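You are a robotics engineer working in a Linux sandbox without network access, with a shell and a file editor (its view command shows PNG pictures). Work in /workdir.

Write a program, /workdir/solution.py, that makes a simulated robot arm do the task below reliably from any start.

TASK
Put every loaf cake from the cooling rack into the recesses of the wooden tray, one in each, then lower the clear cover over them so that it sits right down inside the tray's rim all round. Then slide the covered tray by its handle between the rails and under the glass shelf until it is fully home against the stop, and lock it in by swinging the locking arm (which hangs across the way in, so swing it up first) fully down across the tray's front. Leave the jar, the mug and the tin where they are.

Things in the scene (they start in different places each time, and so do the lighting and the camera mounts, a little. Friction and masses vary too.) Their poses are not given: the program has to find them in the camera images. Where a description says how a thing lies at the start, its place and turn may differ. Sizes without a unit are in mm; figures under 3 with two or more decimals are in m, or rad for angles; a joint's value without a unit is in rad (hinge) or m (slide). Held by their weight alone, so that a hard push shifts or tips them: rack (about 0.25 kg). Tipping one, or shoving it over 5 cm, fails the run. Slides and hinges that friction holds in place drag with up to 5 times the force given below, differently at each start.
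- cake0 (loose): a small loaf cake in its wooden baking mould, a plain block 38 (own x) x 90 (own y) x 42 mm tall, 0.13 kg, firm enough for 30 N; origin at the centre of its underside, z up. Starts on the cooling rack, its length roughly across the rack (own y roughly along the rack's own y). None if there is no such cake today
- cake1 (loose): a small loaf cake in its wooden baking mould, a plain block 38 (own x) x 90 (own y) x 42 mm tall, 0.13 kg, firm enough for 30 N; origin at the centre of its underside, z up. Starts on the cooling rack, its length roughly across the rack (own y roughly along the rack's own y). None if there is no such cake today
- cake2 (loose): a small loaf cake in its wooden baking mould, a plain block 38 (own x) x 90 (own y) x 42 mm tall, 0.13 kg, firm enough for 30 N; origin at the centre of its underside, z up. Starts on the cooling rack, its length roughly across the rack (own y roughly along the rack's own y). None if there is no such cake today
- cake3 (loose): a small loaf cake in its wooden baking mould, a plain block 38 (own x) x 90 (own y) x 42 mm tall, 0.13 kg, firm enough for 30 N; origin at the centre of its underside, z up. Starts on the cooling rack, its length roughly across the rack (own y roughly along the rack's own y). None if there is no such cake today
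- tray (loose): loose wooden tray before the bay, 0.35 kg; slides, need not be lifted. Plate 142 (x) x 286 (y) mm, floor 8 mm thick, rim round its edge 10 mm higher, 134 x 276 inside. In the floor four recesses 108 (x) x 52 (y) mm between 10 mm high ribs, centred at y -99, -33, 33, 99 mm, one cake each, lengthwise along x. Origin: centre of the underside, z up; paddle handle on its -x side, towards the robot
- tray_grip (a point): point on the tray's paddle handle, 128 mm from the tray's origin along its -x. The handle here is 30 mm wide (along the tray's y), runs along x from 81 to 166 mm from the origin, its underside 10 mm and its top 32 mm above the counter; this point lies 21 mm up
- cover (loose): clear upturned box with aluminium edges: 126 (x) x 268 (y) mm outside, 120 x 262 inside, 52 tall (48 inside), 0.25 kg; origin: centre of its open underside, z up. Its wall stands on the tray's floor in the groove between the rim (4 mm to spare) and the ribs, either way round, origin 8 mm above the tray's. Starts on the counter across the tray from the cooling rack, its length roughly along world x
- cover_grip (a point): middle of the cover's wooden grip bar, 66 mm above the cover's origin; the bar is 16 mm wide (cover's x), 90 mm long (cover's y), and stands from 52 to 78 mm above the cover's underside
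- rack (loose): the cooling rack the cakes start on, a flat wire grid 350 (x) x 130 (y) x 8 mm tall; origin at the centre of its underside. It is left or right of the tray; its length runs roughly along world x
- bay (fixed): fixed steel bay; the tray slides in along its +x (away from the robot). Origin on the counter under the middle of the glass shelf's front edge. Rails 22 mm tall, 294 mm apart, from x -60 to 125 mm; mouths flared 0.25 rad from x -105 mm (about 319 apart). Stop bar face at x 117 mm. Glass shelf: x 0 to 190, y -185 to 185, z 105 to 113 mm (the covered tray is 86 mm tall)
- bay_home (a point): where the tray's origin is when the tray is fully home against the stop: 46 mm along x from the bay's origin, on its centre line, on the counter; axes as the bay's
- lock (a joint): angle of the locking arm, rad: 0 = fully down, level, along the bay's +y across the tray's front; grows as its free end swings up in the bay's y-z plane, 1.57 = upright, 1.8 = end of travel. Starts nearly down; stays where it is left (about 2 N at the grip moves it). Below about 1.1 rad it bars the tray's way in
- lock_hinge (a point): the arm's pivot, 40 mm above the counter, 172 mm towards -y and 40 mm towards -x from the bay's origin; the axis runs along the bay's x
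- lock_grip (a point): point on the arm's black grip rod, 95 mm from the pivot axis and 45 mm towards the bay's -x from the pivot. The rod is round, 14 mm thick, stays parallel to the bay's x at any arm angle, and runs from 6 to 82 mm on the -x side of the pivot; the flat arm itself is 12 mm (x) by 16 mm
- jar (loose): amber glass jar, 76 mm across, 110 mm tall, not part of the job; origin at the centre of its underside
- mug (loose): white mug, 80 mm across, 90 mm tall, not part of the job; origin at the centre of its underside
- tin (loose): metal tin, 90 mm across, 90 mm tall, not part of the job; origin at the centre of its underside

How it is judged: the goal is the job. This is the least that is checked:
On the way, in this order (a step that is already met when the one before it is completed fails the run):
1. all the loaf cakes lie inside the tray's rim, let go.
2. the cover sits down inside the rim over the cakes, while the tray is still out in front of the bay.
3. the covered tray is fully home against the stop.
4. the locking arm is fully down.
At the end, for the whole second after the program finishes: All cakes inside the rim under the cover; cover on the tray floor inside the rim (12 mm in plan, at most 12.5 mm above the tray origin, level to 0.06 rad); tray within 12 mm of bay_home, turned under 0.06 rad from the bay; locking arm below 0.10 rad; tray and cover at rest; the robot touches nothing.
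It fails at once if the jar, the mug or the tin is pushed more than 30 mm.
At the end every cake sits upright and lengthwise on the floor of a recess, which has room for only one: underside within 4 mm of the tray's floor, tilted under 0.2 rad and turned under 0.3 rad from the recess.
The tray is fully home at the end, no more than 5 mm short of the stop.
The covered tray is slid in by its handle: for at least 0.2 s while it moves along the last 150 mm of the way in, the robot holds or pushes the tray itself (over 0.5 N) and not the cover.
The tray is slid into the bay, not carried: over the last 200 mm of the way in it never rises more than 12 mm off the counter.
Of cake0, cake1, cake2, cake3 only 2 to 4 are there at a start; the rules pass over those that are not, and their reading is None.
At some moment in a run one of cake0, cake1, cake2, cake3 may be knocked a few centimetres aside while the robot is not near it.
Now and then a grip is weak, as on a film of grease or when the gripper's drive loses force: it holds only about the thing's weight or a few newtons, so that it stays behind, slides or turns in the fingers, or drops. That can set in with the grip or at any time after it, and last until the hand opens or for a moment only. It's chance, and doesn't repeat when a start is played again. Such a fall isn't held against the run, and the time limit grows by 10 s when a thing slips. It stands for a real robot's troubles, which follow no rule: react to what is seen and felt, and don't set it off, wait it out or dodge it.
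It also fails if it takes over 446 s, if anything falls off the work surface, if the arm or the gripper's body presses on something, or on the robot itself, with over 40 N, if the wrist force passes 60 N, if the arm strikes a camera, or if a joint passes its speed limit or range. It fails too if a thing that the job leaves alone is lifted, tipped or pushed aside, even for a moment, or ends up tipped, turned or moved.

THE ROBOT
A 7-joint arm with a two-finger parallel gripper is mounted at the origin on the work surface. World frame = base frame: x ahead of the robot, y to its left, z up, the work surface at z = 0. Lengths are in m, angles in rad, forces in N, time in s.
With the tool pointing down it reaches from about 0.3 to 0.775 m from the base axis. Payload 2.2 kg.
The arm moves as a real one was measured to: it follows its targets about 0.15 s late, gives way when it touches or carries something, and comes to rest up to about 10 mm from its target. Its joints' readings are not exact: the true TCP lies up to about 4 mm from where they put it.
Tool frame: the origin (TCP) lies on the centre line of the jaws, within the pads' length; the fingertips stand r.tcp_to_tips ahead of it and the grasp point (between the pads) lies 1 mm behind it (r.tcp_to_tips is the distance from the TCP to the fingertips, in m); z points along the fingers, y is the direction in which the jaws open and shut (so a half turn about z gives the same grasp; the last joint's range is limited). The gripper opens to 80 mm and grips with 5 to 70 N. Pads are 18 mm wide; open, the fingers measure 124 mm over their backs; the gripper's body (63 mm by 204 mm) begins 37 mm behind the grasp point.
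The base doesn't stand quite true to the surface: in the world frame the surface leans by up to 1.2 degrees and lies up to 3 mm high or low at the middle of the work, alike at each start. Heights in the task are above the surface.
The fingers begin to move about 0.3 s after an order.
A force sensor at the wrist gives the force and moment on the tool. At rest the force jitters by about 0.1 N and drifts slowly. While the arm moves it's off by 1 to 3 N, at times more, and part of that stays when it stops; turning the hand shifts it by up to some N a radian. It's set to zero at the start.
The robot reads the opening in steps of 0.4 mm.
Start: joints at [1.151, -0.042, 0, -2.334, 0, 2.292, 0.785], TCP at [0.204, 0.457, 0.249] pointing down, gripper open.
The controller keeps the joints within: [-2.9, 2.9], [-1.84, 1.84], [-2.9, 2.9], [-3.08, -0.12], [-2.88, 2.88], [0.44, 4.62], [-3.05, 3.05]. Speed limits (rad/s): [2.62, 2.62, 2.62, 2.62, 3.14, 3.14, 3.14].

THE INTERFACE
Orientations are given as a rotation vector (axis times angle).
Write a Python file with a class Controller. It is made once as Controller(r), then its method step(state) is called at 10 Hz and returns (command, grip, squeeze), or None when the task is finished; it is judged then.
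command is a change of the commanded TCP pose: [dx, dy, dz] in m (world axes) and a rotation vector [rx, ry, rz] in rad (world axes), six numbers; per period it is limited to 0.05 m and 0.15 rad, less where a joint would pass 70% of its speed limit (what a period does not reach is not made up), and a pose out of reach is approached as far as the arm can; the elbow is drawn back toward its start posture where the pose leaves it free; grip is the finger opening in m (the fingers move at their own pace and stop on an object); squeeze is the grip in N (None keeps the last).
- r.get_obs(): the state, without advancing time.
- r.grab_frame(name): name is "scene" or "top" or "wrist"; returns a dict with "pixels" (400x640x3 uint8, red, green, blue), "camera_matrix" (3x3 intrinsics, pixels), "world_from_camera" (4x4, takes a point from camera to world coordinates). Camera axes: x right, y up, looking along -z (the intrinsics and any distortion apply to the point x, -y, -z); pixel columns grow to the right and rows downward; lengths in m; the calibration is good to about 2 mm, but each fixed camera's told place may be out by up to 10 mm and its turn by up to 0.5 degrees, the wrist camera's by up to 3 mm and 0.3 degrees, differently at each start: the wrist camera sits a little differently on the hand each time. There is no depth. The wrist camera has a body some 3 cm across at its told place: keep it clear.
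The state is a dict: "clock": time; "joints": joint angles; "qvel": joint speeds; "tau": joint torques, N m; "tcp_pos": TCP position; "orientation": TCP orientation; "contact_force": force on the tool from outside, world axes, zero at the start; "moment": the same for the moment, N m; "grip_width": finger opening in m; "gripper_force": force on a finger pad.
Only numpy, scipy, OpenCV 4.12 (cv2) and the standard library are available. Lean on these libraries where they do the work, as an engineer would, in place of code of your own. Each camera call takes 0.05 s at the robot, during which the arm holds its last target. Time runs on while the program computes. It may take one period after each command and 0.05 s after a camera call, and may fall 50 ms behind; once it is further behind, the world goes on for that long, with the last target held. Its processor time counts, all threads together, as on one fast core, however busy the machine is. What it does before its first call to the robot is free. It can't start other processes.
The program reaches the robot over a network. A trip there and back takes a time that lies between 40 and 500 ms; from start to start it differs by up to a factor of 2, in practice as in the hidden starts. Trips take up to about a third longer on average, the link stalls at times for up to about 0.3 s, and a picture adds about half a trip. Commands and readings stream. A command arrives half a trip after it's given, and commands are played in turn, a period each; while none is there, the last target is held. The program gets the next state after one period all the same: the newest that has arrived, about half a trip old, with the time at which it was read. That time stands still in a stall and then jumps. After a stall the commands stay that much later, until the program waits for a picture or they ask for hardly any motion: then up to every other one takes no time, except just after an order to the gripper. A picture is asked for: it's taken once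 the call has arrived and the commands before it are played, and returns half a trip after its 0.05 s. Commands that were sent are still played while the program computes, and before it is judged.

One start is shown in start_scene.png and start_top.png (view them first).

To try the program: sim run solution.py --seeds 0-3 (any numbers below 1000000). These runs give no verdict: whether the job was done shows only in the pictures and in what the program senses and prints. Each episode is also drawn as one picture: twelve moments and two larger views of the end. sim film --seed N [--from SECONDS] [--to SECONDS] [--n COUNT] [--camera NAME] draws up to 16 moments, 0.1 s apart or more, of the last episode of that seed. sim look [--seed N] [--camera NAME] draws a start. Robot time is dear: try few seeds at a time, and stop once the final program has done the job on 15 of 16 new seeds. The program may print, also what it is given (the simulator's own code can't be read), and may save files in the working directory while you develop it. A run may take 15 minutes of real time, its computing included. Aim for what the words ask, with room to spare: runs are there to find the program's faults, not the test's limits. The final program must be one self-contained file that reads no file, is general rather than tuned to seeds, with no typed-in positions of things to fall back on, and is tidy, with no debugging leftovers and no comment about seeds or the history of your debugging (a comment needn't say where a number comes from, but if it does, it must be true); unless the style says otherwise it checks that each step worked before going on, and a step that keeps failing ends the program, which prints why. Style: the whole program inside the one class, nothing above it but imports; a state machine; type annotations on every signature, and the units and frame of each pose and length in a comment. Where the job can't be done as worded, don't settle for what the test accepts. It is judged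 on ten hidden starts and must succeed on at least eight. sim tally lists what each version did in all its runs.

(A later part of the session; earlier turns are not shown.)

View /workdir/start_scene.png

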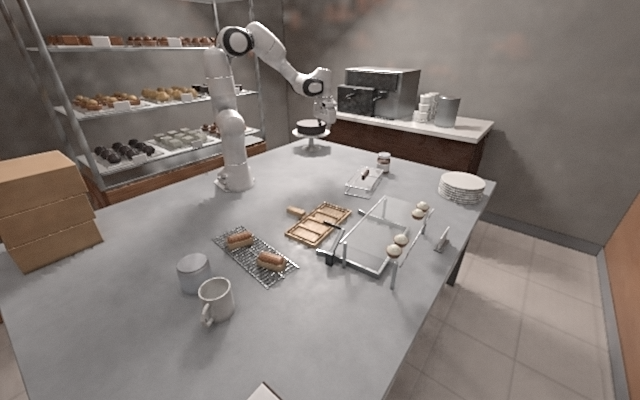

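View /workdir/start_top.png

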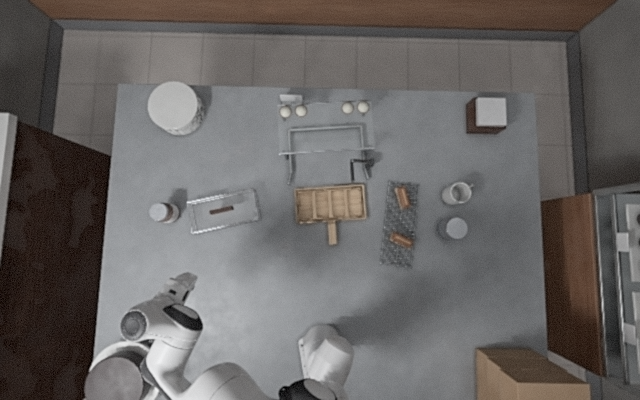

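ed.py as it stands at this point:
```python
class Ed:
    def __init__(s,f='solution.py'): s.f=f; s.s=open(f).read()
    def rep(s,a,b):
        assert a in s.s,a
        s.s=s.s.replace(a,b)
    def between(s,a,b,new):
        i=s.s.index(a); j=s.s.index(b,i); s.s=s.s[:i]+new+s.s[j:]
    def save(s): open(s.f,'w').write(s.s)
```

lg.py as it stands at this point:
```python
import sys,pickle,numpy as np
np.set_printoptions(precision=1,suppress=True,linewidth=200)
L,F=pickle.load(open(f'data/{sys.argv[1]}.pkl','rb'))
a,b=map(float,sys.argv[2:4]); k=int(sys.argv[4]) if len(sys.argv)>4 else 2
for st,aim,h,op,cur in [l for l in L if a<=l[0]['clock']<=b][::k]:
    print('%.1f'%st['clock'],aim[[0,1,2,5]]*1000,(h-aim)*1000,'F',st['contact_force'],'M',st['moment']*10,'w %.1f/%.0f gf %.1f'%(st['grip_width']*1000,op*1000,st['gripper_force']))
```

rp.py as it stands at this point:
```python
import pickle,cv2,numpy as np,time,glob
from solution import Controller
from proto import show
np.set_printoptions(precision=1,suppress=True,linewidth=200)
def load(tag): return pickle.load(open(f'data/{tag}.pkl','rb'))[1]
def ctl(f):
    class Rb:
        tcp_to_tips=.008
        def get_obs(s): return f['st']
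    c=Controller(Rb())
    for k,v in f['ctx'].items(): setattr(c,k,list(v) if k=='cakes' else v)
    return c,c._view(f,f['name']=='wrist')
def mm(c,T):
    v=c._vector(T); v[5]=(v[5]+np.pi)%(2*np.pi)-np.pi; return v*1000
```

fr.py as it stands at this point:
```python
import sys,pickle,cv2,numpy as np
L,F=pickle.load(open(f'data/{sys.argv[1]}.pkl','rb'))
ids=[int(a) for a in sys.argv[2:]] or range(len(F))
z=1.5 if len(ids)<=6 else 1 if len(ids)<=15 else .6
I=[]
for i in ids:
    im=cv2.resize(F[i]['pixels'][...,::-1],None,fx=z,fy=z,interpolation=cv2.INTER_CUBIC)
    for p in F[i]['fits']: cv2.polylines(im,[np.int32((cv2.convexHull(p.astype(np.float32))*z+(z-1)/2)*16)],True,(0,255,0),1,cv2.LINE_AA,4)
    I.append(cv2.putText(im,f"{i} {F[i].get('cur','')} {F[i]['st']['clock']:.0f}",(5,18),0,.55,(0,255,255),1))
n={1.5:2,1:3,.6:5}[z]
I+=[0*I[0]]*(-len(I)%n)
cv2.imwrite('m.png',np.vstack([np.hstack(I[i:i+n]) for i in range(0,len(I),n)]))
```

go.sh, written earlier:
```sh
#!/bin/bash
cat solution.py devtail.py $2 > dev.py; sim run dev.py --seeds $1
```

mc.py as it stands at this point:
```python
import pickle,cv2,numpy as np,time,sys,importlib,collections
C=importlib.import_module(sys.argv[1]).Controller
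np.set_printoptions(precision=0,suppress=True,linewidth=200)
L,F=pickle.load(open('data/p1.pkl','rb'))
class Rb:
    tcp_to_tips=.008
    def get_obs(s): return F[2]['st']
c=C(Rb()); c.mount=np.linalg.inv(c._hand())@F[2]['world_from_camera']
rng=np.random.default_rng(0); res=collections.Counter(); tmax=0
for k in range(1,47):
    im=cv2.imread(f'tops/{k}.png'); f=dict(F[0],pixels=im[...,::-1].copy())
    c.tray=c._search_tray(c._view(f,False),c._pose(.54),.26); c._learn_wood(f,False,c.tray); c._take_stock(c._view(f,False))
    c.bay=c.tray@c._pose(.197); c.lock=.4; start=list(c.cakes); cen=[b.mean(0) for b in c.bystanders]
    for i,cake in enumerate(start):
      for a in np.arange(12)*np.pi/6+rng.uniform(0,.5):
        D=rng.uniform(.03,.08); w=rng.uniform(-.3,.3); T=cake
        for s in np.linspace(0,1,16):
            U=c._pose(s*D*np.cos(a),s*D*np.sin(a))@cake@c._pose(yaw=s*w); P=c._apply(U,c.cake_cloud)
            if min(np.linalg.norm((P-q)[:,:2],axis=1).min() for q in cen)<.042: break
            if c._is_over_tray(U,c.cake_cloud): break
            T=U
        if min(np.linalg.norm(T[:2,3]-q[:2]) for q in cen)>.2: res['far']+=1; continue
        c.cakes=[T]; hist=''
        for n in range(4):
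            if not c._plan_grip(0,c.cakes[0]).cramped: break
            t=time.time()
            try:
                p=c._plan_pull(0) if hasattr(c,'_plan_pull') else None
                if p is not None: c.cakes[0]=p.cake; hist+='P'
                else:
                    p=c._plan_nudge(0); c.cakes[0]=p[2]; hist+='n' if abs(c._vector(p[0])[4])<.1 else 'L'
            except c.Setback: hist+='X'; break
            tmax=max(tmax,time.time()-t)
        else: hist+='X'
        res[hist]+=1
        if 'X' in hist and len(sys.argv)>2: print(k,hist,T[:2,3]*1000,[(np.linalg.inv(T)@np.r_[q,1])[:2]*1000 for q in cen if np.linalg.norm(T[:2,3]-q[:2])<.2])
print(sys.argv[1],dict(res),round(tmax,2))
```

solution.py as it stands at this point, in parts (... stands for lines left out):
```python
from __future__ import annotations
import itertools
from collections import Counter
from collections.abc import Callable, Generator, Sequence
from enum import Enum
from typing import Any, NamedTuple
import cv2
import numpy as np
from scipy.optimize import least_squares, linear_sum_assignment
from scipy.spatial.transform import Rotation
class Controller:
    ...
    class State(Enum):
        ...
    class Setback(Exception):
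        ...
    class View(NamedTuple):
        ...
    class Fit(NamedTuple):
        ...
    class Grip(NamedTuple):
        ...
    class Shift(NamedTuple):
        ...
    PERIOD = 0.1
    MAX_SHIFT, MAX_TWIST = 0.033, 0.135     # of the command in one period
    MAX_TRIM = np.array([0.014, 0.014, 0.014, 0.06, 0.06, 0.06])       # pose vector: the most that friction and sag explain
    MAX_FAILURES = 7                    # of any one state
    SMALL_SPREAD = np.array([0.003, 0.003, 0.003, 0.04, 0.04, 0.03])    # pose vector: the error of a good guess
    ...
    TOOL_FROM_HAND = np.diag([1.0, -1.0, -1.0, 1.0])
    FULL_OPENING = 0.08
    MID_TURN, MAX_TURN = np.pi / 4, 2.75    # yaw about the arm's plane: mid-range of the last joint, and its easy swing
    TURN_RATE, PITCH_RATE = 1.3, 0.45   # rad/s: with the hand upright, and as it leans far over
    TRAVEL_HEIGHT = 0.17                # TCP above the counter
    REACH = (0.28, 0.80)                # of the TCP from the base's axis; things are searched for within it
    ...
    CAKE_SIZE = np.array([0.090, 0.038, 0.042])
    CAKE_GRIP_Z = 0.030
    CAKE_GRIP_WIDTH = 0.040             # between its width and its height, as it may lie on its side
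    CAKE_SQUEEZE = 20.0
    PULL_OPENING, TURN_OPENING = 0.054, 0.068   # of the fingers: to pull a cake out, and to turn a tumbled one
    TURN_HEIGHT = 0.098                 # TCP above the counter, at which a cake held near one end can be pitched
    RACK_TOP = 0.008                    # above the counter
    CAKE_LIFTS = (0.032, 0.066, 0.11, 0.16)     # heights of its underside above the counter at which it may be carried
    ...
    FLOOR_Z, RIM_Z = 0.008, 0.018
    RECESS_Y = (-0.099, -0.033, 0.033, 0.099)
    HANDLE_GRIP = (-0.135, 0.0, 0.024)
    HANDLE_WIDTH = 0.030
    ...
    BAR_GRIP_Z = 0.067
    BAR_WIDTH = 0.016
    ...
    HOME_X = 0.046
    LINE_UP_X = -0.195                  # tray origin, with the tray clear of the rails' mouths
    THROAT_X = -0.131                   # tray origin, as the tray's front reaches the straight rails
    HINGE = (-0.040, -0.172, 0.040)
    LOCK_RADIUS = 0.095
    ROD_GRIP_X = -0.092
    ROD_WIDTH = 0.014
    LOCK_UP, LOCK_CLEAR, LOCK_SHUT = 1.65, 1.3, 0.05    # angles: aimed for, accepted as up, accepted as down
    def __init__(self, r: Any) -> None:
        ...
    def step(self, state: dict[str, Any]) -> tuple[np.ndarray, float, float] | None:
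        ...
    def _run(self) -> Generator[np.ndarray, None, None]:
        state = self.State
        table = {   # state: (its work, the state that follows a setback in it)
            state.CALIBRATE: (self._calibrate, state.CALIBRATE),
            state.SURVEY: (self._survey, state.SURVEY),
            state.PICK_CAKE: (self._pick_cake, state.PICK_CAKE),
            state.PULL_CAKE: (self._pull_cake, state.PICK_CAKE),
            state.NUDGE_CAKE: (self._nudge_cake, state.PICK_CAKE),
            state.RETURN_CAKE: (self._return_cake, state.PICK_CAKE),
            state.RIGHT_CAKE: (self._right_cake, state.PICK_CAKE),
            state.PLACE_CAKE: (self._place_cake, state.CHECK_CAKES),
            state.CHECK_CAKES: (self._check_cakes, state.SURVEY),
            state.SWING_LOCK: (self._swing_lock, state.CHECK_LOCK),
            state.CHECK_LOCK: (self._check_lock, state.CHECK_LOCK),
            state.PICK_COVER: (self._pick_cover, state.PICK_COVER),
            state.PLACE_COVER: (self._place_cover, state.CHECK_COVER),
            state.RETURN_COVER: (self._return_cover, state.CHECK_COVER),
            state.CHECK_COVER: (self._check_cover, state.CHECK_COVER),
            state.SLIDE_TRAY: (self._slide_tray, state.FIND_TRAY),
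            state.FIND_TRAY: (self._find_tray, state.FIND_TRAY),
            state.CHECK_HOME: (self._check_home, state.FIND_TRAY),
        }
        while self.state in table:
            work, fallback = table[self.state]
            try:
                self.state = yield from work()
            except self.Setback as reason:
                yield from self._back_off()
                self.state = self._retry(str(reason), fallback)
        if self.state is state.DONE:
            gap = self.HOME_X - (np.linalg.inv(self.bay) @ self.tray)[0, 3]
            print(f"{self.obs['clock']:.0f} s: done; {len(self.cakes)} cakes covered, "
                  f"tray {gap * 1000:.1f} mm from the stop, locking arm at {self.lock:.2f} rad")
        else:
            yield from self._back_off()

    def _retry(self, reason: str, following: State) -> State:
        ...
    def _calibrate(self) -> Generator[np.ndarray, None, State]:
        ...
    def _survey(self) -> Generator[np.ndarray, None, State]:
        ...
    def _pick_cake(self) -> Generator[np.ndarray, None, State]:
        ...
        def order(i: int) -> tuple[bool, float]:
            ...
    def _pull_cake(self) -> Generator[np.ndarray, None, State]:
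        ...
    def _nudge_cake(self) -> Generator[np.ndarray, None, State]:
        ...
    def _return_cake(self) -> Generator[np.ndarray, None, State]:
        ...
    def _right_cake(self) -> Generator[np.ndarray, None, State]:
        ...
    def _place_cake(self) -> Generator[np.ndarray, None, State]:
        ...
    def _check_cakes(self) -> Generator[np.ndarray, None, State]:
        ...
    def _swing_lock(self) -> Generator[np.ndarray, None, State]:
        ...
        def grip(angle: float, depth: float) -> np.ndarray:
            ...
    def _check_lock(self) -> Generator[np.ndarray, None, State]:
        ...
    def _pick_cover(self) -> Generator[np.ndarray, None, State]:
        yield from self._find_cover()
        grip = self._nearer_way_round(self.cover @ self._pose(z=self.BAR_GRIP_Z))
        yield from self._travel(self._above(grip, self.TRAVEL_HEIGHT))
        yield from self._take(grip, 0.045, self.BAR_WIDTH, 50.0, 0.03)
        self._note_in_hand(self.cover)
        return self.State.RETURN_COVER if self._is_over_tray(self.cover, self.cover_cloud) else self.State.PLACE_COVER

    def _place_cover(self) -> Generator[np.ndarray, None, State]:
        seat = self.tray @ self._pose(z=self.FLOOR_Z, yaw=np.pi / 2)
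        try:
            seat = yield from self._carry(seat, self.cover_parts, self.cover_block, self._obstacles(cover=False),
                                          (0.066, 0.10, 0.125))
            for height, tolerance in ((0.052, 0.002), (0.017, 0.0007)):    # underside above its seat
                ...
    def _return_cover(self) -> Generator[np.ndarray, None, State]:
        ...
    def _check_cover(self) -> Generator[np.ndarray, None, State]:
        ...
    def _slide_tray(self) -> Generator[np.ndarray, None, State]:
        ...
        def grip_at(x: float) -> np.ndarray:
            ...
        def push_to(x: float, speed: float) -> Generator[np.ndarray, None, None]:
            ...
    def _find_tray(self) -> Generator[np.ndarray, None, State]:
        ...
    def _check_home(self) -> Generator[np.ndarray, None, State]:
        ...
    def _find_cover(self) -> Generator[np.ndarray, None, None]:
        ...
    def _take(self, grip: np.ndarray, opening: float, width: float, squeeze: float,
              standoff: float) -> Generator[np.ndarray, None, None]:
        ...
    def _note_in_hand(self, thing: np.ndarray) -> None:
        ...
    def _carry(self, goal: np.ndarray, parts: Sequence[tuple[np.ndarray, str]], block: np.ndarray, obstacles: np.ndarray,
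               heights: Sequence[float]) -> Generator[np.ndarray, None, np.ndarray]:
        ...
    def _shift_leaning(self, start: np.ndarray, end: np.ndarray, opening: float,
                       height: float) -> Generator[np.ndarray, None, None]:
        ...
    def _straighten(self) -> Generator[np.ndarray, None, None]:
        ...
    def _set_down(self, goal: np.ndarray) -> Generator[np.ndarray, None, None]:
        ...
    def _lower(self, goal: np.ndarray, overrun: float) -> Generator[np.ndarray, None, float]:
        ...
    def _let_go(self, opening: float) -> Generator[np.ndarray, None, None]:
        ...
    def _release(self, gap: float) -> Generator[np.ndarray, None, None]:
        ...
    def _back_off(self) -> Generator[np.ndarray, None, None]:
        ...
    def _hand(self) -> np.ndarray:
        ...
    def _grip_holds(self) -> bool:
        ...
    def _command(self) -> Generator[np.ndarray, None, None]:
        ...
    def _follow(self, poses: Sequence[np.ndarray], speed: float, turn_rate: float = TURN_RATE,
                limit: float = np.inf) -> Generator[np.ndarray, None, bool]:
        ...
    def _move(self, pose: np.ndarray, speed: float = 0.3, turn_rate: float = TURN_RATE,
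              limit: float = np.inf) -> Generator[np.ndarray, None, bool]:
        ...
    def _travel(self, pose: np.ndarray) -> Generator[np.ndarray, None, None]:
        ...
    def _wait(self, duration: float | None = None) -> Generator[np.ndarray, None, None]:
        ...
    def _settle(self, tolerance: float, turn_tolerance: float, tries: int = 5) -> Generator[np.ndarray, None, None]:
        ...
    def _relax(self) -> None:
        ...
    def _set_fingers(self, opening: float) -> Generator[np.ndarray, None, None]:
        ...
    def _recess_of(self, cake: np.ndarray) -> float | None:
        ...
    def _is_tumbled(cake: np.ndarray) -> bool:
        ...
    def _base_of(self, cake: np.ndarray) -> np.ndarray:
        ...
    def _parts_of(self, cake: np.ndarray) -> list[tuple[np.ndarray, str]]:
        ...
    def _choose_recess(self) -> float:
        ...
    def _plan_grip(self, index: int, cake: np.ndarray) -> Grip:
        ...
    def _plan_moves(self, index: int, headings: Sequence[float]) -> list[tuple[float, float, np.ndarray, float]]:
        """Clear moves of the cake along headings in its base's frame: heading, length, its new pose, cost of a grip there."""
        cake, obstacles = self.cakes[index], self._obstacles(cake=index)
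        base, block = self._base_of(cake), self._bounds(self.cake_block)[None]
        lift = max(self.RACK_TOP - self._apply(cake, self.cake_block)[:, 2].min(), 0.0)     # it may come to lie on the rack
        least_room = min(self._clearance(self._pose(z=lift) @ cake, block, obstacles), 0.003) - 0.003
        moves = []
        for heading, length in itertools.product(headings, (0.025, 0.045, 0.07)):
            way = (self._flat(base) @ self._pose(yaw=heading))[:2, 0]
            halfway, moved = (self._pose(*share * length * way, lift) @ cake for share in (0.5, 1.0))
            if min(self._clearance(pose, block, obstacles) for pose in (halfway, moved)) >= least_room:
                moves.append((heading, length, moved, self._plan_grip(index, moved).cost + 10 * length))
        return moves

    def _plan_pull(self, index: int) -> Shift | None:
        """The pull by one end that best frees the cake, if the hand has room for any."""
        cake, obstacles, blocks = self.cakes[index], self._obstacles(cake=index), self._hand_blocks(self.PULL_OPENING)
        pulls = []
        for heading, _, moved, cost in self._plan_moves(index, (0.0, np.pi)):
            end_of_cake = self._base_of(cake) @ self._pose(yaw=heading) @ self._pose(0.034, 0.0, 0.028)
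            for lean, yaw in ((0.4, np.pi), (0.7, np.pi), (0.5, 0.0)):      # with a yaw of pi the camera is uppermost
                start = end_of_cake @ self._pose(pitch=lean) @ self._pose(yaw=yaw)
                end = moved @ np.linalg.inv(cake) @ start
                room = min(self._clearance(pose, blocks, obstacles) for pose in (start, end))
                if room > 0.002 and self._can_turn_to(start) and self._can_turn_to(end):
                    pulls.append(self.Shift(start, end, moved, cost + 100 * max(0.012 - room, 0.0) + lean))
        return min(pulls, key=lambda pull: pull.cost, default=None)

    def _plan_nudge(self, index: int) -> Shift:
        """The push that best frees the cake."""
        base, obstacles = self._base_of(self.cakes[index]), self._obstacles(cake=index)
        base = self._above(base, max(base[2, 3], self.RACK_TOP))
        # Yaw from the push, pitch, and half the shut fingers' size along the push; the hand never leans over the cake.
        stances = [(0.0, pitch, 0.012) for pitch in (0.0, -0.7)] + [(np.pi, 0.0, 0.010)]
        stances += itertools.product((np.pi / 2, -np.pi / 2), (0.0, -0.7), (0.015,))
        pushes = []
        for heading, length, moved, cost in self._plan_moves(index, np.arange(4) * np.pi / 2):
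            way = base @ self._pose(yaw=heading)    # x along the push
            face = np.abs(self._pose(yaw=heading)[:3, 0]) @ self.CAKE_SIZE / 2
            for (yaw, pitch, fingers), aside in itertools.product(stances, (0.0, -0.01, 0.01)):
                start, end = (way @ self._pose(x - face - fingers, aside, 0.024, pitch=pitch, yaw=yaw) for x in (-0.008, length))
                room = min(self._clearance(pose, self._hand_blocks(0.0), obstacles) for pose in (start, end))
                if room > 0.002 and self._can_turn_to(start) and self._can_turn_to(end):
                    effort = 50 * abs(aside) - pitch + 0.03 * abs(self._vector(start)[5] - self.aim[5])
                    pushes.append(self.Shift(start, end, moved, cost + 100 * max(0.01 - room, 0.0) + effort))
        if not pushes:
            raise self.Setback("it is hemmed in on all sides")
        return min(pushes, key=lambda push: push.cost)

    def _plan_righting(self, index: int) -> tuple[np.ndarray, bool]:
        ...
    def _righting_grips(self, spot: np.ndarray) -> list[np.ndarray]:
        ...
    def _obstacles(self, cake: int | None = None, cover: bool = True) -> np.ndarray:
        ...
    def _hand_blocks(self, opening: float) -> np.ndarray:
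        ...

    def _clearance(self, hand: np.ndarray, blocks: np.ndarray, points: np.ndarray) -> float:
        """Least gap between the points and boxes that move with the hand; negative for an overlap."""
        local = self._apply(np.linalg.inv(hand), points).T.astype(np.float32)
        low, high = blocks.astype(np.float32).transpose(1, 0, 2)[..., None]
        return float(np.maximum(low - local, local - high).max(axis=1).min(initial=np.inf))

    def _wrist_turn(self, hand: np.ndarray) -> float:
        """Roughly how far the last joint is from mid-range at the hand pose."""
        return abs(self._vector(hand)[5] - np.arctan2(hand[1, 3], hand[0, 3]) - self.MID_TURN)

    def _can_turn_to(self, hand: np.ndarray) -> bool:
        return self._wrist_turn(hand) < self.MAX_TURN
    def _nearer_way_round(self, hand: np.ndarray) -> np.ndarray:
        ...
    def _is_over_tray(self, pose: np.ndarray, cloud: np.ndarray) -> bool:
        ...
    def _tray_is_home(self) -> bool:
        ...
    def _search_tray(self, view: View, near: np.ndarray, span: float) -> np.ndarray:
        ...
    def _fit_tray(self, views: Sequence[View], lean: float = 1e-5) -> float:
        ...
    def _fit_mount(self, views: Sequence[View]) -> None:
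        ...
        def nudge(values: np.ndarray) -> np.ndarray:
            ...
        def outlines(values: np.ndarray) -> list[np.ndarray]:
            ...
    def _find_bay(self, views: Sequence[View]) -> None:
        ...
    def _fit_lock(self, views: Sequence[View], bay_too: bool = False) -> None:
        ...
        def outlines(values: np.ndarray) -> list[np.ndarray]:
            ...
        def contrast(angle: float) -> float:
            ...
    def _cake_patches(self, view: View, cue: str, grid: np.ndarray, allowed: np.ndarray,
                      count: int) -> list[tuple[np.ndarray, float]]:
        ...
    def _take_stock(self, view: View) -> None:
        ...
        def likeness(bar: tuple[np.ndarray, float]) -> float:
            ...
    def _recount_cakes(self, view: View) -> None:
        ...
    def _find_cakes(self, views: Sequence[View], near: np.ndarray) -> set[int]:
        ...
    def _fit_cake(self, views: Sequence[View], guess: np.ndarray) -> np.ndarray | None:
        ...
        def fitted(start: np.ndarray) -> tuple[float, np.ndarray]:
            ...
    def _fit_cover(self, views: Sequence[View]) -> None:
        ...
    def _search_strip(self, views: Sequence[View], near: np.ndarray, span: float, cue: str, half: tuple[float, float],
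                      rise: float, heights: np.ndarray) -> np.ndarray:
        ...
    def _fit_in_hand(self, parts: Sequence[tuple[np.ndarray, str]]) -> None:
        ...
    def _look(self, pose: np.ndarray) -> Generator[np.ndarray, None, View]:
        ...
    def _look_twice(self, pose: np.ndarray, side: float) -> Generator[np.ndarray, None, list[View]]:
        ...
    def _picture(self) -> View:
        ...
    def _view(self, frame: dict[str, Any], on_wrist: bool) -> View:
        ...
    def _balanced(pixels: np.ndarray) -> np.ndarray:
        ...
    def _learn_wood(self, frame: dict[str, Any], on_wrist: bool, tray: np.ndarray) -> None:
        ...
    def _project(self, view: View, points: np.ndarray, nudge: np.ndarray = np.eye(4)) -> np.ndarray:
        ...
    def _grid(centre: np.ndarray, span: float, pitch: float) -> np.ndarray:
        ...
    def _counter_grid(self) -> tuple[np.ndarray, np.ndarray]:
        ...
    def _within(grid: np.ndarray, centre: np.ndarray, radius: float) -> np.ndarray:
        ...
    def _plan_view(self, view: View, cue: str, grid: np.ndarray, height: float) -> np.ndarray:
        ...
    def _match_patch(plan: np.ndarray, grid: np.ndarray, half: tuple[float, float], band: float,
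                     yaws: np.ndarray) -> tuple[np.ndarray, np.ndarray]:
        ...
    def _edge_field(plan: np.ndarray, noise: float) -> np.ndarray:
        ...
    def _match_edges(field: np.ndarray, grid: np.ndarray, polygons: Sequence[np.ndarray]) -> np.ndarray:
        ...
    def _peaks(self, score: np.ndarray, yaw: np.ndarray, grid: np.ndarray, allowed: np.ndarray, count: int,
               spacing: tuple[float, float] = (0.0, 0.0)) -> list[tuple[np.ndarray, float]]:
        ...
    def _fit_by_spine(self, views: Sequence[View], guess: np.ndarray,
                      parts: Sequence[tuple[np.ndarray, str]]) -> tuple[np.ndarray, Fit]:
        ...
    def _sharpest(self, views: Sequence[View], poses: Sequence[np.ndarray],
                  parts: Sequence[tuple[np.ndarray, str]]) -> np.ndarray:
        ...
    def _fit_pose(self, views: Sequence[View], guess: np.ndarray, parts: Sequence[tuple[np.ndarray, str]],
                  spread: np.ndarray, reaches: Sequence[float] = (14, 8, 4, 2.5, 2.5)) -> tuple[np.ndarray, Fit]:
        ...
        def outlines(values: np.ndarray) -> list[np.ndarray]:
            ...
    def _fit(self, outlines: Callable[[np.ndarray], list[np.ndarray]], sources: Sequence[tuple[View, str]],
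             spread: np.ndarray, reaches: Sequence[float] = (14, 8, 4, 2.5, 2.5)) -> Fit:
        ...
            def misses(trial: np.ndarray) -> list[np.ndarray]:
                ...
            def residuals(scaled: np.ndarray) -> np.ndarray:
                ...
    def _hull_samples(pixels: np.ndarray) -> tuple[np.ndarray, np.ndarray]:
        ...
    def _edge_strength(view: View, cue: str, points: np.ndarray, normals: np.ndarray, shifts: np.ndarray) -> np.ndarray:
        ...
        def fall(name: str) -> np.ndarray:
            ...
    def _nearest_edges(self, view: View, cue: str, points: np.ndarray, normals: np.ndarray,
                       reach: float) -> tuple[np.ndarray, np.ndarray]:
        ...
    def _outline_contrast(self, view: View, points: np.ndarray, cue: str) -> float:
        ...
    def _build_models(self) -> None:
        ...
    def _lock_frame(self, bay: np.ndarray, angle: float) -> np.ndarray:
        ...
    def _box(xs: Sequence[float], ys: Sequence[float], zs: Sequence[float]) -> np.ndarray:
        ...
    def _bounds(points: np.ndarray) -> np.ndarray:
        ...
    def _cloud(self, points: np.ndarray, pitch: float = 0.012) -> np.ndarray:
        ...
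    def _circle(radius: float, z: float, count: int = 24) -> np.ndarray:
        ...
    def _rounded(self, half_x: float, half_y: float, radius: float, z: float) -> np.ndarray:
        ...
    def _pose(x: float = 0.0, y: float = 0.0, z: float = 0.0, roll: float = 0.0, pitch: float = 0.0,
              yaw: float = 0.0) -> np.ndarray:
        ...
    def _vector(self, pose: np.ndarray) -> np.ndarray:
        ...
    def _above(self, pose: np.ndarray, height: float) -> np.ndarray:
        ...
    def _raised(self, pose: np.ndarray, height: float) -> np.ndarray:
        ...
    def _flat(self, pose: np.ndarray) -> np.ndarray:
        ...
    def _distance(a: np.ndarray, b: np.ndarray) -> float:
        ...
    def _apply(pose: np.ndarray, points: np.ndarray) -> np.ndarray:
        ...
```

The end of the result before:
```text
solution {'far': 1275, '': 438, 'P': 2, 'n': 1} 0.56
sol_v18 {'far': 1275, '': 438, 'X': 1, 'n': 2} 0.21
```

```bash
cd /workdir && sed -i 's/D=rng.uniform(.03,.08)/D=rng.uniform(.08,.16)/' mc.py; export OMP_NUM_THREADS=1; python3 mc.py sol_v18 & python3 mc.py solution v; wait
```

```text
sol_v18 {'far': 1178, '': 502, 'X': 28, 'n': 8} 0.3
8 X [ 524. -484.] [array([-59., 142.]), array([  3., -68.])]
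34 X [ 608. -487.] [array([-12.,  62.])]
solution {'far': 1178, '': 502, 'P': 26, 'L': 7, 'X': 2, 'n': 1} 0.76
```

```bash
cd /workdir && python3 - <<'E'
from ed import Ed
e=Ed()
e.rep('''        cake, obstacles, blocks = self.cakes[index], self._obstacles(cake=index), self._hand_blocks(self.PULL_OPENING)
''','''        cake, obstacles = self.cakes[index], self._obstacles(cake=index)
''')
e.rep('''                room = min(self._clearance(pose, blocks, obstacles) for pose in (start, end))
                if room > 0.002 and self._can_turn_to(start) and self._can_turn_to(end):
''','''                room = self._room_at((start, end), self.PULL_OPENING, obstacles)
                if room > 0.002:
''')
e.rep('''                room = min(self._clearance(pose, self._hand_blocks(0.0), obstacles) for pose in (start, end))
                if room > 0.002 and self._can_turn_to(start) and self._can_turn_to(end):
''','''                room = self._room_at((start, end), 0.0, obstacles)
                if room > 0.002:
''')
e.rep('''                start, end = (way @ self._pose(x - face - fingers, aside, 0.024, pitch=pitch, yaw=yaw) for x in (-0.008, length))
''','''                start, end = (way @ self._pose(x - face - fingers, aside, 0.024, 0.0, pitch, yaw) for x in (-0.008, length))
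''')
e.rep('''    def _wrist_turn(''','''    def _room_at(self, hands: Sequence[np.ndarray], opening: float, obstacles: np.ndarray) -> float:
        """Least gap round the hand at any of the poses; minus infinity if the arm cannot take one of them."""
        wrists = np.array([(hand @ self._pose(z=0.21))[:2, 3] for hand in hands])
        if np.linalg.norm(wrists, axis=1).max() > self.REACH[1] or not all(map(self._can_turn_to, hands)):
            return -np.inf
        return min(self._clearance(hand, self._hand_blocks(opening), obstacles) for hand in hands)

    def _wrist_turn(''')
e.save()
E
OMP_NUM_THREADS=1 python3 mc.py solution v & ./go.sh 111,109,43; wait
```

```text
8 X [ 524. -484.] [array([-59., 142.]), array([  3., -68.])]
34 X [ 608. -487.] [array([-12.,  62.])]
46 LLLX [ 670. -416.] [array([-13.,  88.]), array([-85.,  73.])]
solution {'far': 1178, '': 502, 'P': 24, 'L': 8, 'X': 2, 'n': 1, 'LLLX': 1} 0.86
seed 111: ran (232.85 s, 9.94 s of it while the program computed)
  peaks (forces smoothed over 0.04 s; joint_speed as a share of its limit): {'wrist_N': 19.98, 'joint_speed': 0.54}
  printed:
    51 s: trouble trying to pick up a cake: there is no room for the hand
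    140 s: trouble trying to lower the cover into the tray: it has turned in the fingers
    231 s: done; 2 cakes covered, tray 0.6 mm from the stop, locking arm at -0.01 rad
    TAG 229235 cakes [ -6.1 101.    8.1  59.3   0.3  -7.4] [ -3.8 -97.    8.6  -0.2 -17.5   3.5] cover [  -1.5    0.8    8.1    7.8   -1.2 1570.3] tray [45.4 -0.7 -0.5 -0.  -0.   3.3] lock -0.012
seed 109: ran (222.27 s, 9.99 s of it while the program computed)
  peaks (forces smoothed over 0.04 s; joint_speed as a share of its limit): {'wrist_N': 23.92, 'joint_speed': 0.53}
  printed:
    167 s: trouble trying to slide the tray home: it catches on a rail
    171 s: trouble trying to check that the tray is home: it is not against the stop
    221 s: done; 2 cakes covered, tray -0.6 mm from the stop, locking arm at -0.02 rad
    TAG 783384 cakes [  0.4 -98.9   8.2   2.  -21.6  -1. ] [ -0.1  97.9   8.7  10.  -50.6 -19.6] cover [  -0.8    0.2    8.1    1.1    3.  1572.5] tray [46.6  2.2  0.2 -0.  -0.  18.5] lock -0.018
seed 43: ran (253.26 s, 10.16 s of it while the program computed)
  peaks (forces smoothed over 0.04 s; joint_speed as a share of its limit): {'wrist_N': 19.72, 'joint_speed': 0.53}
  printed:
    87 s: trouble trying to pick up a cake: there is no room for the hand
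    252 s: done; 3 cakes covered, tray 0.9 mm from the stop, locking arm at -0.02 rad
    TAG 656718 cakes [  -6.6 -101.4    8.9 -102.5   -5.3   -2.8] [ -0.7  99.2   8.3  -6.6 -22.3 -11.9] [ -5.3  33.4   9.3  24.9   2.8 -18.1] cover [  -1.3   -0.2    8.    -3.3   -2.4 1569.8] tray [45.1 -0.1  0.  -0.  -0.   2.2] lock -0.02
seed 43 drawn, picture: /workdir/pics/film_38_43.png
seed 109 drawn, picture: /workdir/pics/film_38_109.png
seed 111 drawn, picture: /workdir/pics/film_38_111.png
3 run
```

```bash
cd /workdir && sim tally | tail -1; cut -c1-190 data/229235.txt | sed -n '/_pull_cake/,/_place_cake/p;/^12[5-9]\./,/^15[0-9]\./p'; grep ' lag ' data/783384.txt; grep -m1 "'dark', 'dark', 'any'" data/783384.txt; cut -c1-190 data/783384.txt | sed -n '/_slide_tray/,/_swing/p'; python3 lg.py 783384 151 161.5 3 | cut -c1-140; python3 - <<'E'
from rp import *
import os
F=load('229235'); ids=[i for i,f in enumerate(F) if f.get('cur')=='_place_cover'][:4]; os.system('python3 fr.py 229235 '+' '.join(map(str,ids)))
E
sim film --seed 111 --from 52 --to 72 --n 8 --camera wrist
```

View /workdir/m.png

View /workdir/pics/part_9_111.png

```text
The program as it stands hasn't run.
50.6 == _pull_cake
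59.2   settle 4.0s [-1.1  1.   2.  -1.1  1.3  0.1] trim [  4.5  -5.4   0.1  19.3 -16.3  -7.3]
61.1   settle 0.2s [-0.9  0.7  2.4 -2.6 -0.8  0.3] trim [  4.5  -5.4   0.1  19.3 -16.3  -7.3]
65.0   settle 1.8s [ 0.  -0.7 -0.1  4.2  1.2 -0.1] trim [ -0.7  -2.    6.2  12.1 -19.2  -5.2]
67.1   lowered 1.1 [0.4 0.2 0.3] [-5.8  3.4  6.1 -3.2  8.3 -0.6]
69.9 == _pick_cake
75.6   fit#17 ['grey', 'grey'] [100 100] [100 100] [ 0.5  0.4  0.2 -0.4 -9.7 25. ]
75.6   fit#17 ['grey', 'grey', 'red'] [100 100  90  91  67  85] [100 100 100 100 100 100] [ 0.3  0.7  0.9 18.5  2.3  2.8]
78.4   fit#18 ['grey', 'red', 'any'] [100  78  78] [100 100 100] [-0.1  0.2  0.1  8.9 -0.7 -1.9]
80.5   settle 1.7s [-0.7  0.6  0.6  0.3 -0.8 -0.2] trim [  4.8  -5.8  -2.3 -15.2  15.2   9.1]
82.3   settle 0.1s [ 0.2  0.2  0.8 -2.6 -1.1  0.2] trim [  4.8  -5.8  -2.3 -15.2  15.2   9.1]
83.6 == _place_cake
128.1   fit#28 ['bar', 'bar'] [91 97] [100 100] [ 2.7 -0.9  0.3  2.3 10.9 43.8]
128.1   fit#28 ['bar', 'bar', 'metal'] [ 89  97  96  96  93 100] [100 100  67  71  69  72] [  0.7   0.3  -0.1   4.5 -13.   -2.6]
128.1   fit#28 ['bar', 'bar'] [91 97] [100 100] [-1.   0.4  0.3  2.3 10.2 -6.1]
128.1   fit#28 ['bar', 'bar', 'metal'] [ 89  97  96  96  93 100] [100 100  67  71  69  72] [  0.6   0.3  -0.1   4.5 -12.4  -2.6]
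132.0   settle 1.7s [-1.7 -0.5  1.7  3.6 -2.9 -2.4] trim [  4.2   0.7  -1.  -16.4  12.7  20.7]
133.7   settle 0.1s [-1.2 -0.9  1.9  1.6  0.8  0.6] trim [  4.2   0.7  -1.  -16.4  12.7  20.7]
135.1 == _place_cover
137.0   fit#29 ['bar', 'metal', 'not metal'] [47 30 39] [49 29 31] [-0.2 -1.3 -0.4  8.3 -2.8  7.2]
137.0 SETBACK it has turned in the fingers
137.0 == _back_off
140.2 == _check_cover
143.8   fit#31 ['bar', 'bar'] [39 37] [100 100] [   8.     2.    -3.3   -3.5 -129.1   76.1]
143.8   fit#31 ['bar', 'bar', 'metal'] [30 28 38 36 34 34] [100 100  53  64  55  66] [-0.1 -0.4  0.1 -9.2  0.1 -0.1]
143.8   fit#31 ['bar', 'bar'] [79 99] [100 100] [ 0.6  0.7  0.6  0.7 10.1  8.4]
143.8   fit#31 ['bar', 'bar', 'metal'] [ 79  99  95  96  93 100] [100 100  67  70  70  71] [  0.6  -1.5  -0.2 -23.9 -12.8  -1. ]
143.8 cover [  -4.6  344.3    0.3    6.8   -2.7 1853.5]
143.8 == _check_cakes
148.9   fit#33 ['warm', 'warm', 'warm'] [99 91 63 88] [100 100  40  40] [ 0.   0.1  0.  -0.   0.   9.5]
148.9   fit#33 ['grey', 'grey'] [100 100] [100 100] [ 0.9 -1.2  0.   0.8  8.6  9.2]
148.9   fit#33 ['grey', 'grey', 'red'] [100 100  90  98  80  78] [100 100 100 100 100 100] [  0.8   0.2   0.6  -1.1 -26.1  13.8]
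148.9   fit#33 ['grey', 'grey'] [100 100] [100 100] [ 0.5  1.5  0.   0.9 -0.2 15.9]
148.9   fit#33 ['grey', 'grey', 'red'] [100 100  89  85  60  52] [100 100 100 100 100 100] [ -0.2  -1.4   0.1 -31.6   0.1  -3.8]
148.9 [ -6.1 101.    8.1  59.3   0.3  -7.4] [ -3.8 -97.    8.6  -0.2 -17.5   3.5]
148.9 == _pick_cover
153.9   fit#35 ['bar', 'bar'] [ 79 100] [100 100] [-0.6 -0.3  0.2 -2.3  9.4  1.7]
13.6 lag 0.81 ground [ 0.   0.  -2.1 21.  -6.3 -0. ] fix [-2.6 -0.5 -0.3 -1.5  1.3  0.5] top [ 6.6 14.8] tray [553.6  75.8   0.    0.    0.  -31. ] bay [750.8  76.7   0.3   0.    0.  -32.3] rel [-197.1   -7.3   -0.3   -0.    -0.     1.3] lock 0.205 {False: 0.9178473353385925, True: 0.8512741327285767}
13.6   fit#6 ['dark', 'dark', 'any'] [78 83 93 90 80 82 82 82 66 88] [100 100  86  85  85  74 100 100 100 100] [  1.3  -0.    0.3   0.    0.   -1.3 -14.9]
143.8 == _slide_tray
148.8   settle 1.6s [ 0.1 -0.5  2.6  3.2 -0.8  1.2] trim [ 4.3  1.1 -0.9 -7.7 20.2  9.8]
150.6   settle 0.1s [-0.4  0.2  2.   3.1 -0.1  2.8] trim [ 4.3  1.1 -0.9 -7.7 20.2  9.8]
161.6 SETBACK it catches on a rail
161.6 == _back_off
167.3 == _find_tray
169.4 tray in bay [-128.9   -2.6   -0.3   -0.    -0.   -57.7] lock 1.516
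169.4 == _check_home
171.5   fit#37 ['warm', 'warm'] [95 60] [ 72 100] [ 0.6  0.4 -0.   0.  -0.  11. ]
171.5 tray in bay [-124.8   -2.4   -0.4   -0.    -0.   -46.8] lock 1.516
171.5 == _slide_tray
174.8   settle 1.6s [-1.1  0.5  2.2 -1.1 -3.1  1.8] trim [ 4.2  2.2 -1.5 -2.6 20.1 -7.6]
176.6   settle 0.1s [-0.8  0.1  1.6 -0.4 -1.8  0.2] trim [ 4.2  2.2 -1.5 -2.6 20.1 -7.6]
198.7 tray in bay [44.2  1.7 -0.3 -0.  -0.   2.6] lock 1.516
198.7 == _check_home
200.7   fit#38 ['warm', 'warm'] [94 62] [ 78 100] [-0.7 -0.1  0.8 -0.  -0.  -1.3]
200.7 tray in bay [45.5  1.6  0.5 -0.  -0.   1.2] lock 1.516
200.7 == _swing_lock
151.0 [ 418.6   80.    23.9 3111.1] [-0.5  0.3  2.   3.1 -0.1  3.1] F [ 1.2 -0.4 -0. ] M [-0.7 -0.4  0.4] w 55.2/0 gf 0.0
151.3 [ 418.6   80.    23.9 3111.1] [-0.5  0.4  2.   3.  -0.1  3.2] F [ 0.7 -0.3 -0.1] M [-0.7 -0.4  0.4] w 54.4/0 gf 0.0
151.6 [ 418.6   80.    23.9 3111.1] [-0.5  0.5  2.   2.9 -0.1  3.4] F [ 0.9 -0.1  0.1] M [-0.2  0.1  0.3] w 29.5/0 gf 70.0
151.9 [ 418.7   82.5   24.1 3110.5] [-0.6 -2.   1.9  2.9 -0.1  3.9] F [ 0.6 -0.9  0.2] M [-1.6  0.2  0.3] w 29.5/0 gf 70.0
152.2 [ 418.9   87.5   24.3 3109.3] [-0.7 -7.   1.6  2.9 -0.1  5.2] F [ 0.6 -0.9  0.4] M [-1.6  0.2  0.4] w 29.5/0 gf 70.0
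152.5 [ 418.9   87.5   24.3 3109.3] [-0.7 -6.9  1.6  2.9 -0.1  5.2] F [ 1.  -1.2  0.2] M [-2.6  0.1  0.4] w 29.5/0 gf 70.0
152.8 [ 418.9   87.5   24.3 3109.3] [-0.9 -4.7  1.6  1.3 -0.1  5.8] F [ 1.  -1.9 -1.3] M [-5.7 -0.6 -1.5] w 29.5/0 gf 70.0
153.1 [ 421.5   87.4   24.3 3109.3] [-3.5 -4.4  1.6  1.1 -0.1  5.7] F [ 1.2 -1.7 -1. ] M [-5.6 -0.5 -1.4] w 29.5/0 gf 70.0
153.4 [ 429.4   87.1   24.3 3109.3] [-11.4  -4.1   1.6   1.1  -0.1   5.6] F [ 1.2 -1.9 -1.7] M [-5.7 -0.5 -1.3] w 29.5/0 gf 70.0
153.7 [ 437.3   86.9   24.3 3109.3] [-18.8  -3.6   1.7   0.9   0.6   5.8] F [-1.1 -0.8 -1.2] M [-4.7  3.2 -0.9] w 29.5/0 gf 70.0
154.0 [ 440.    86.8   24.3 3109.3] [-13.7  -1.7   1.7  -1.5   9.1   6.2] F [-0.6 -1.2 -0.9] M [-6.1  4.6 -0.1] w 29.5/0 gf 70.0
154.3 [ 440.    86.8   24.3 3109.3] [-6.2 -0.2  1.7 -3.7 17.3  6. ] F [-0.5 -0.1  0.4] M [-8.6  6.9 -0.8] w 29.5/0 gf 70.1
154.6 [ 440.    86.8   24.3 3109.3] [-1.9  0.2  1.7 -4.4 19.   5. ] F [-0.8 -0.8  0.9] M [-9.   7.  -0.8] w 29.5/0 gf 70.1
154.9 [ 442.5   86.7   24.3 3109.3] [-4.4  0.3  1.7 -4.4 18.9  5. ] F [-0.5 -0.7  0.9] M [-9.   7.  -0.8] w 29.5/0 gf 70.1
155.2 [ 450.    86.5   24.3 3109.3] [-11.9   0.5   1.7  -4.4  18.9   5. ] F [-0.5 -0.4  0.9] M [-9.   7.  -0.8] w 29.5/0 gf 70.1
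155.5 [ 455.    86.3   24.3 3109.3] [-16.1   0.7   1.8  -4.5  18.5   4.6] F [-1.4 -0.8 -0.1] M [-8.5  7.6 -0.6] w 29.5/0 gf 70.1
155.8 [ 455.    86.3   24.3 3109.3] [-8.3  0.6  1.8 -5.4 19.   0.7] F [-0.3 -0.9 -0. ] M [-9.6  7.4 -1. ] w 29.5/0 gf 70.1
156.1 [ 455.    86.3   24.3 3109.3] [-2.3  0.5  1.8 -6.  18.6 -2.2] F [-0.5 -0.5  1.2] M [-10.2   7.3  -1.1] w 29.5/0 gf 70.1
156.4 [ 455.    86.3   24.3 3109.3] [-2.1  0.5  1.8 -6.  18.4 -2.3] F [-0.6 -0.7  1.1] M [-10.5   7.   -1.2] w 29.5/0 gf 70.1
156.7 [ 462.2   86.1   24.3 3109.3] [-9.3  0.7  1.8 -6.  18.4 -2.3] F [-0.4 -0.7  1. ] M [-10.5   7.   -1.1] w 29.5/0 gf 70.1
157.0 [ 467.    85.9   24.3 3109.3] [-14.1   0.9   1.8  -6.   18.4  -2.3] F [-0.6 -0.7  0.7] M [-10.4   7.1  -1.1] w 29.5/0 gf 70.1
157.3 [ 467.    85.9   24.3 3109.3] [-8.8  0.7  1.9 -6.6 18.2 -5.1] F [-0.9 -0.3 -0.2] M [-10.5   7.6  -1.5] w 29.5/0 gf 70.2
157.6 [ 467.    85.9   24.3 3109.3] [-2.6  0.5  1.9 -7.2 17.9 -8.2] F [-0.8 -0.7  1.1] M [-11.4   7.6  -1.8] w 29.5/0 gf 70.2
157.9 [ 467.    85.9   24.3 3109.3] [-2.4  0.5  1.9 -7.2 17.7 -8.3] F [-1.1 -0.3  0.8] M [-11.7   7.2  -1.6] w 29.5/0 gf 70.2
158.2 [ 474.5   85.7   24.3 3109.3] [-9.9  0.7  1.9 -7.2 17.7 -8.3] F [-0.8 -0.7  1. ] M [-11.6   7.2  -1.7] w 29.5/0 gf 70.2
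158.5 [ 477.    85.6   24.3 3109.3] [-12.4   0.8   1.9  -7.2  17.6  -8.3] F [-1.3 -0.5  0.6] M [-11.3   8.   -1.7] w 29.5/0 gf 70.2
158.8 [ 477.    85.6   24.3 3109.3] [ -7.2   0.6   1.9  -7.7  17.5 -10.8] F [-1.  -0.3 -0.3] M [-11.7   7.8  -2.1] w 29.5/0 gf 70.2
159.1 [ 477.    85.6   24.3 3109.3] [ -2.6   0.5   1.9  -8.1  17.2 -12.9] F [-1.  -0.5  1.1] M [-12.4   7.5  -2.1] w 29.5/0 gf 70.2
159.4 [ 480.4   85.5   24.3 3109.3] [ -6.1   0.6   1.9  -8.1  17.2 -12.9] F [-0.9 -0.5  1.2] M [-12.4   7.4  -2.1] w 29.5/0 gf 70.2
159.7 [ 490.7   85.1   24.3 3109.3] [-16.3   0.9   1.9  -8.1  17.2 -12.9] F [-1.  -0.5  1.3] M [-12.4   7.4  -2.2] w 29.5/0 gf 70.2
160.0 [ 501.    84.8   24.3 3109.3] [-25.8   1.2   2.   -8.1  16.7 -13.3] F [-1.4 -0.3  0.3] M [-12.    8.5  -2.3] w 29.5/0 gf 70.2
160.3 [ 511.3   84.5   24.3 3109.3] [-25.5   1.2   2.1  -9.1  17.4 -15.5] F [-0.6 -0.7  0.5] M [-12.5   8.1  -2.5] w 29.5/0 gf 70.2
160.6 [ 521.5   84.1   24.3 3109.3] [-32.6   1.7   2.1  -7.3   4.5 -15.7] F [-9.   1.7  3.2] M [-6.6 22.2 -7.9] w 29.5/0 gf 70.4
160.9 [ 489.4   86.1   26.5 3093.6] [  1.3   1.    0.1   1.1 -10.6  -5.2] F [-16.9   5.3   4.7] M [  2.   35.3 -12.2] w 29.5/0 gf 70.6
161.2 [ 489.4   86.1   26.5 3093.6] [  3.7   4.   -0.    1.2 -22.7 -18.9] F [-14.1   5.4   4.5] M [  3.1  27.9 -14.1] w 29.5/0 gf 70.7
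picture: /workdir/pics/part_9_111.png
```

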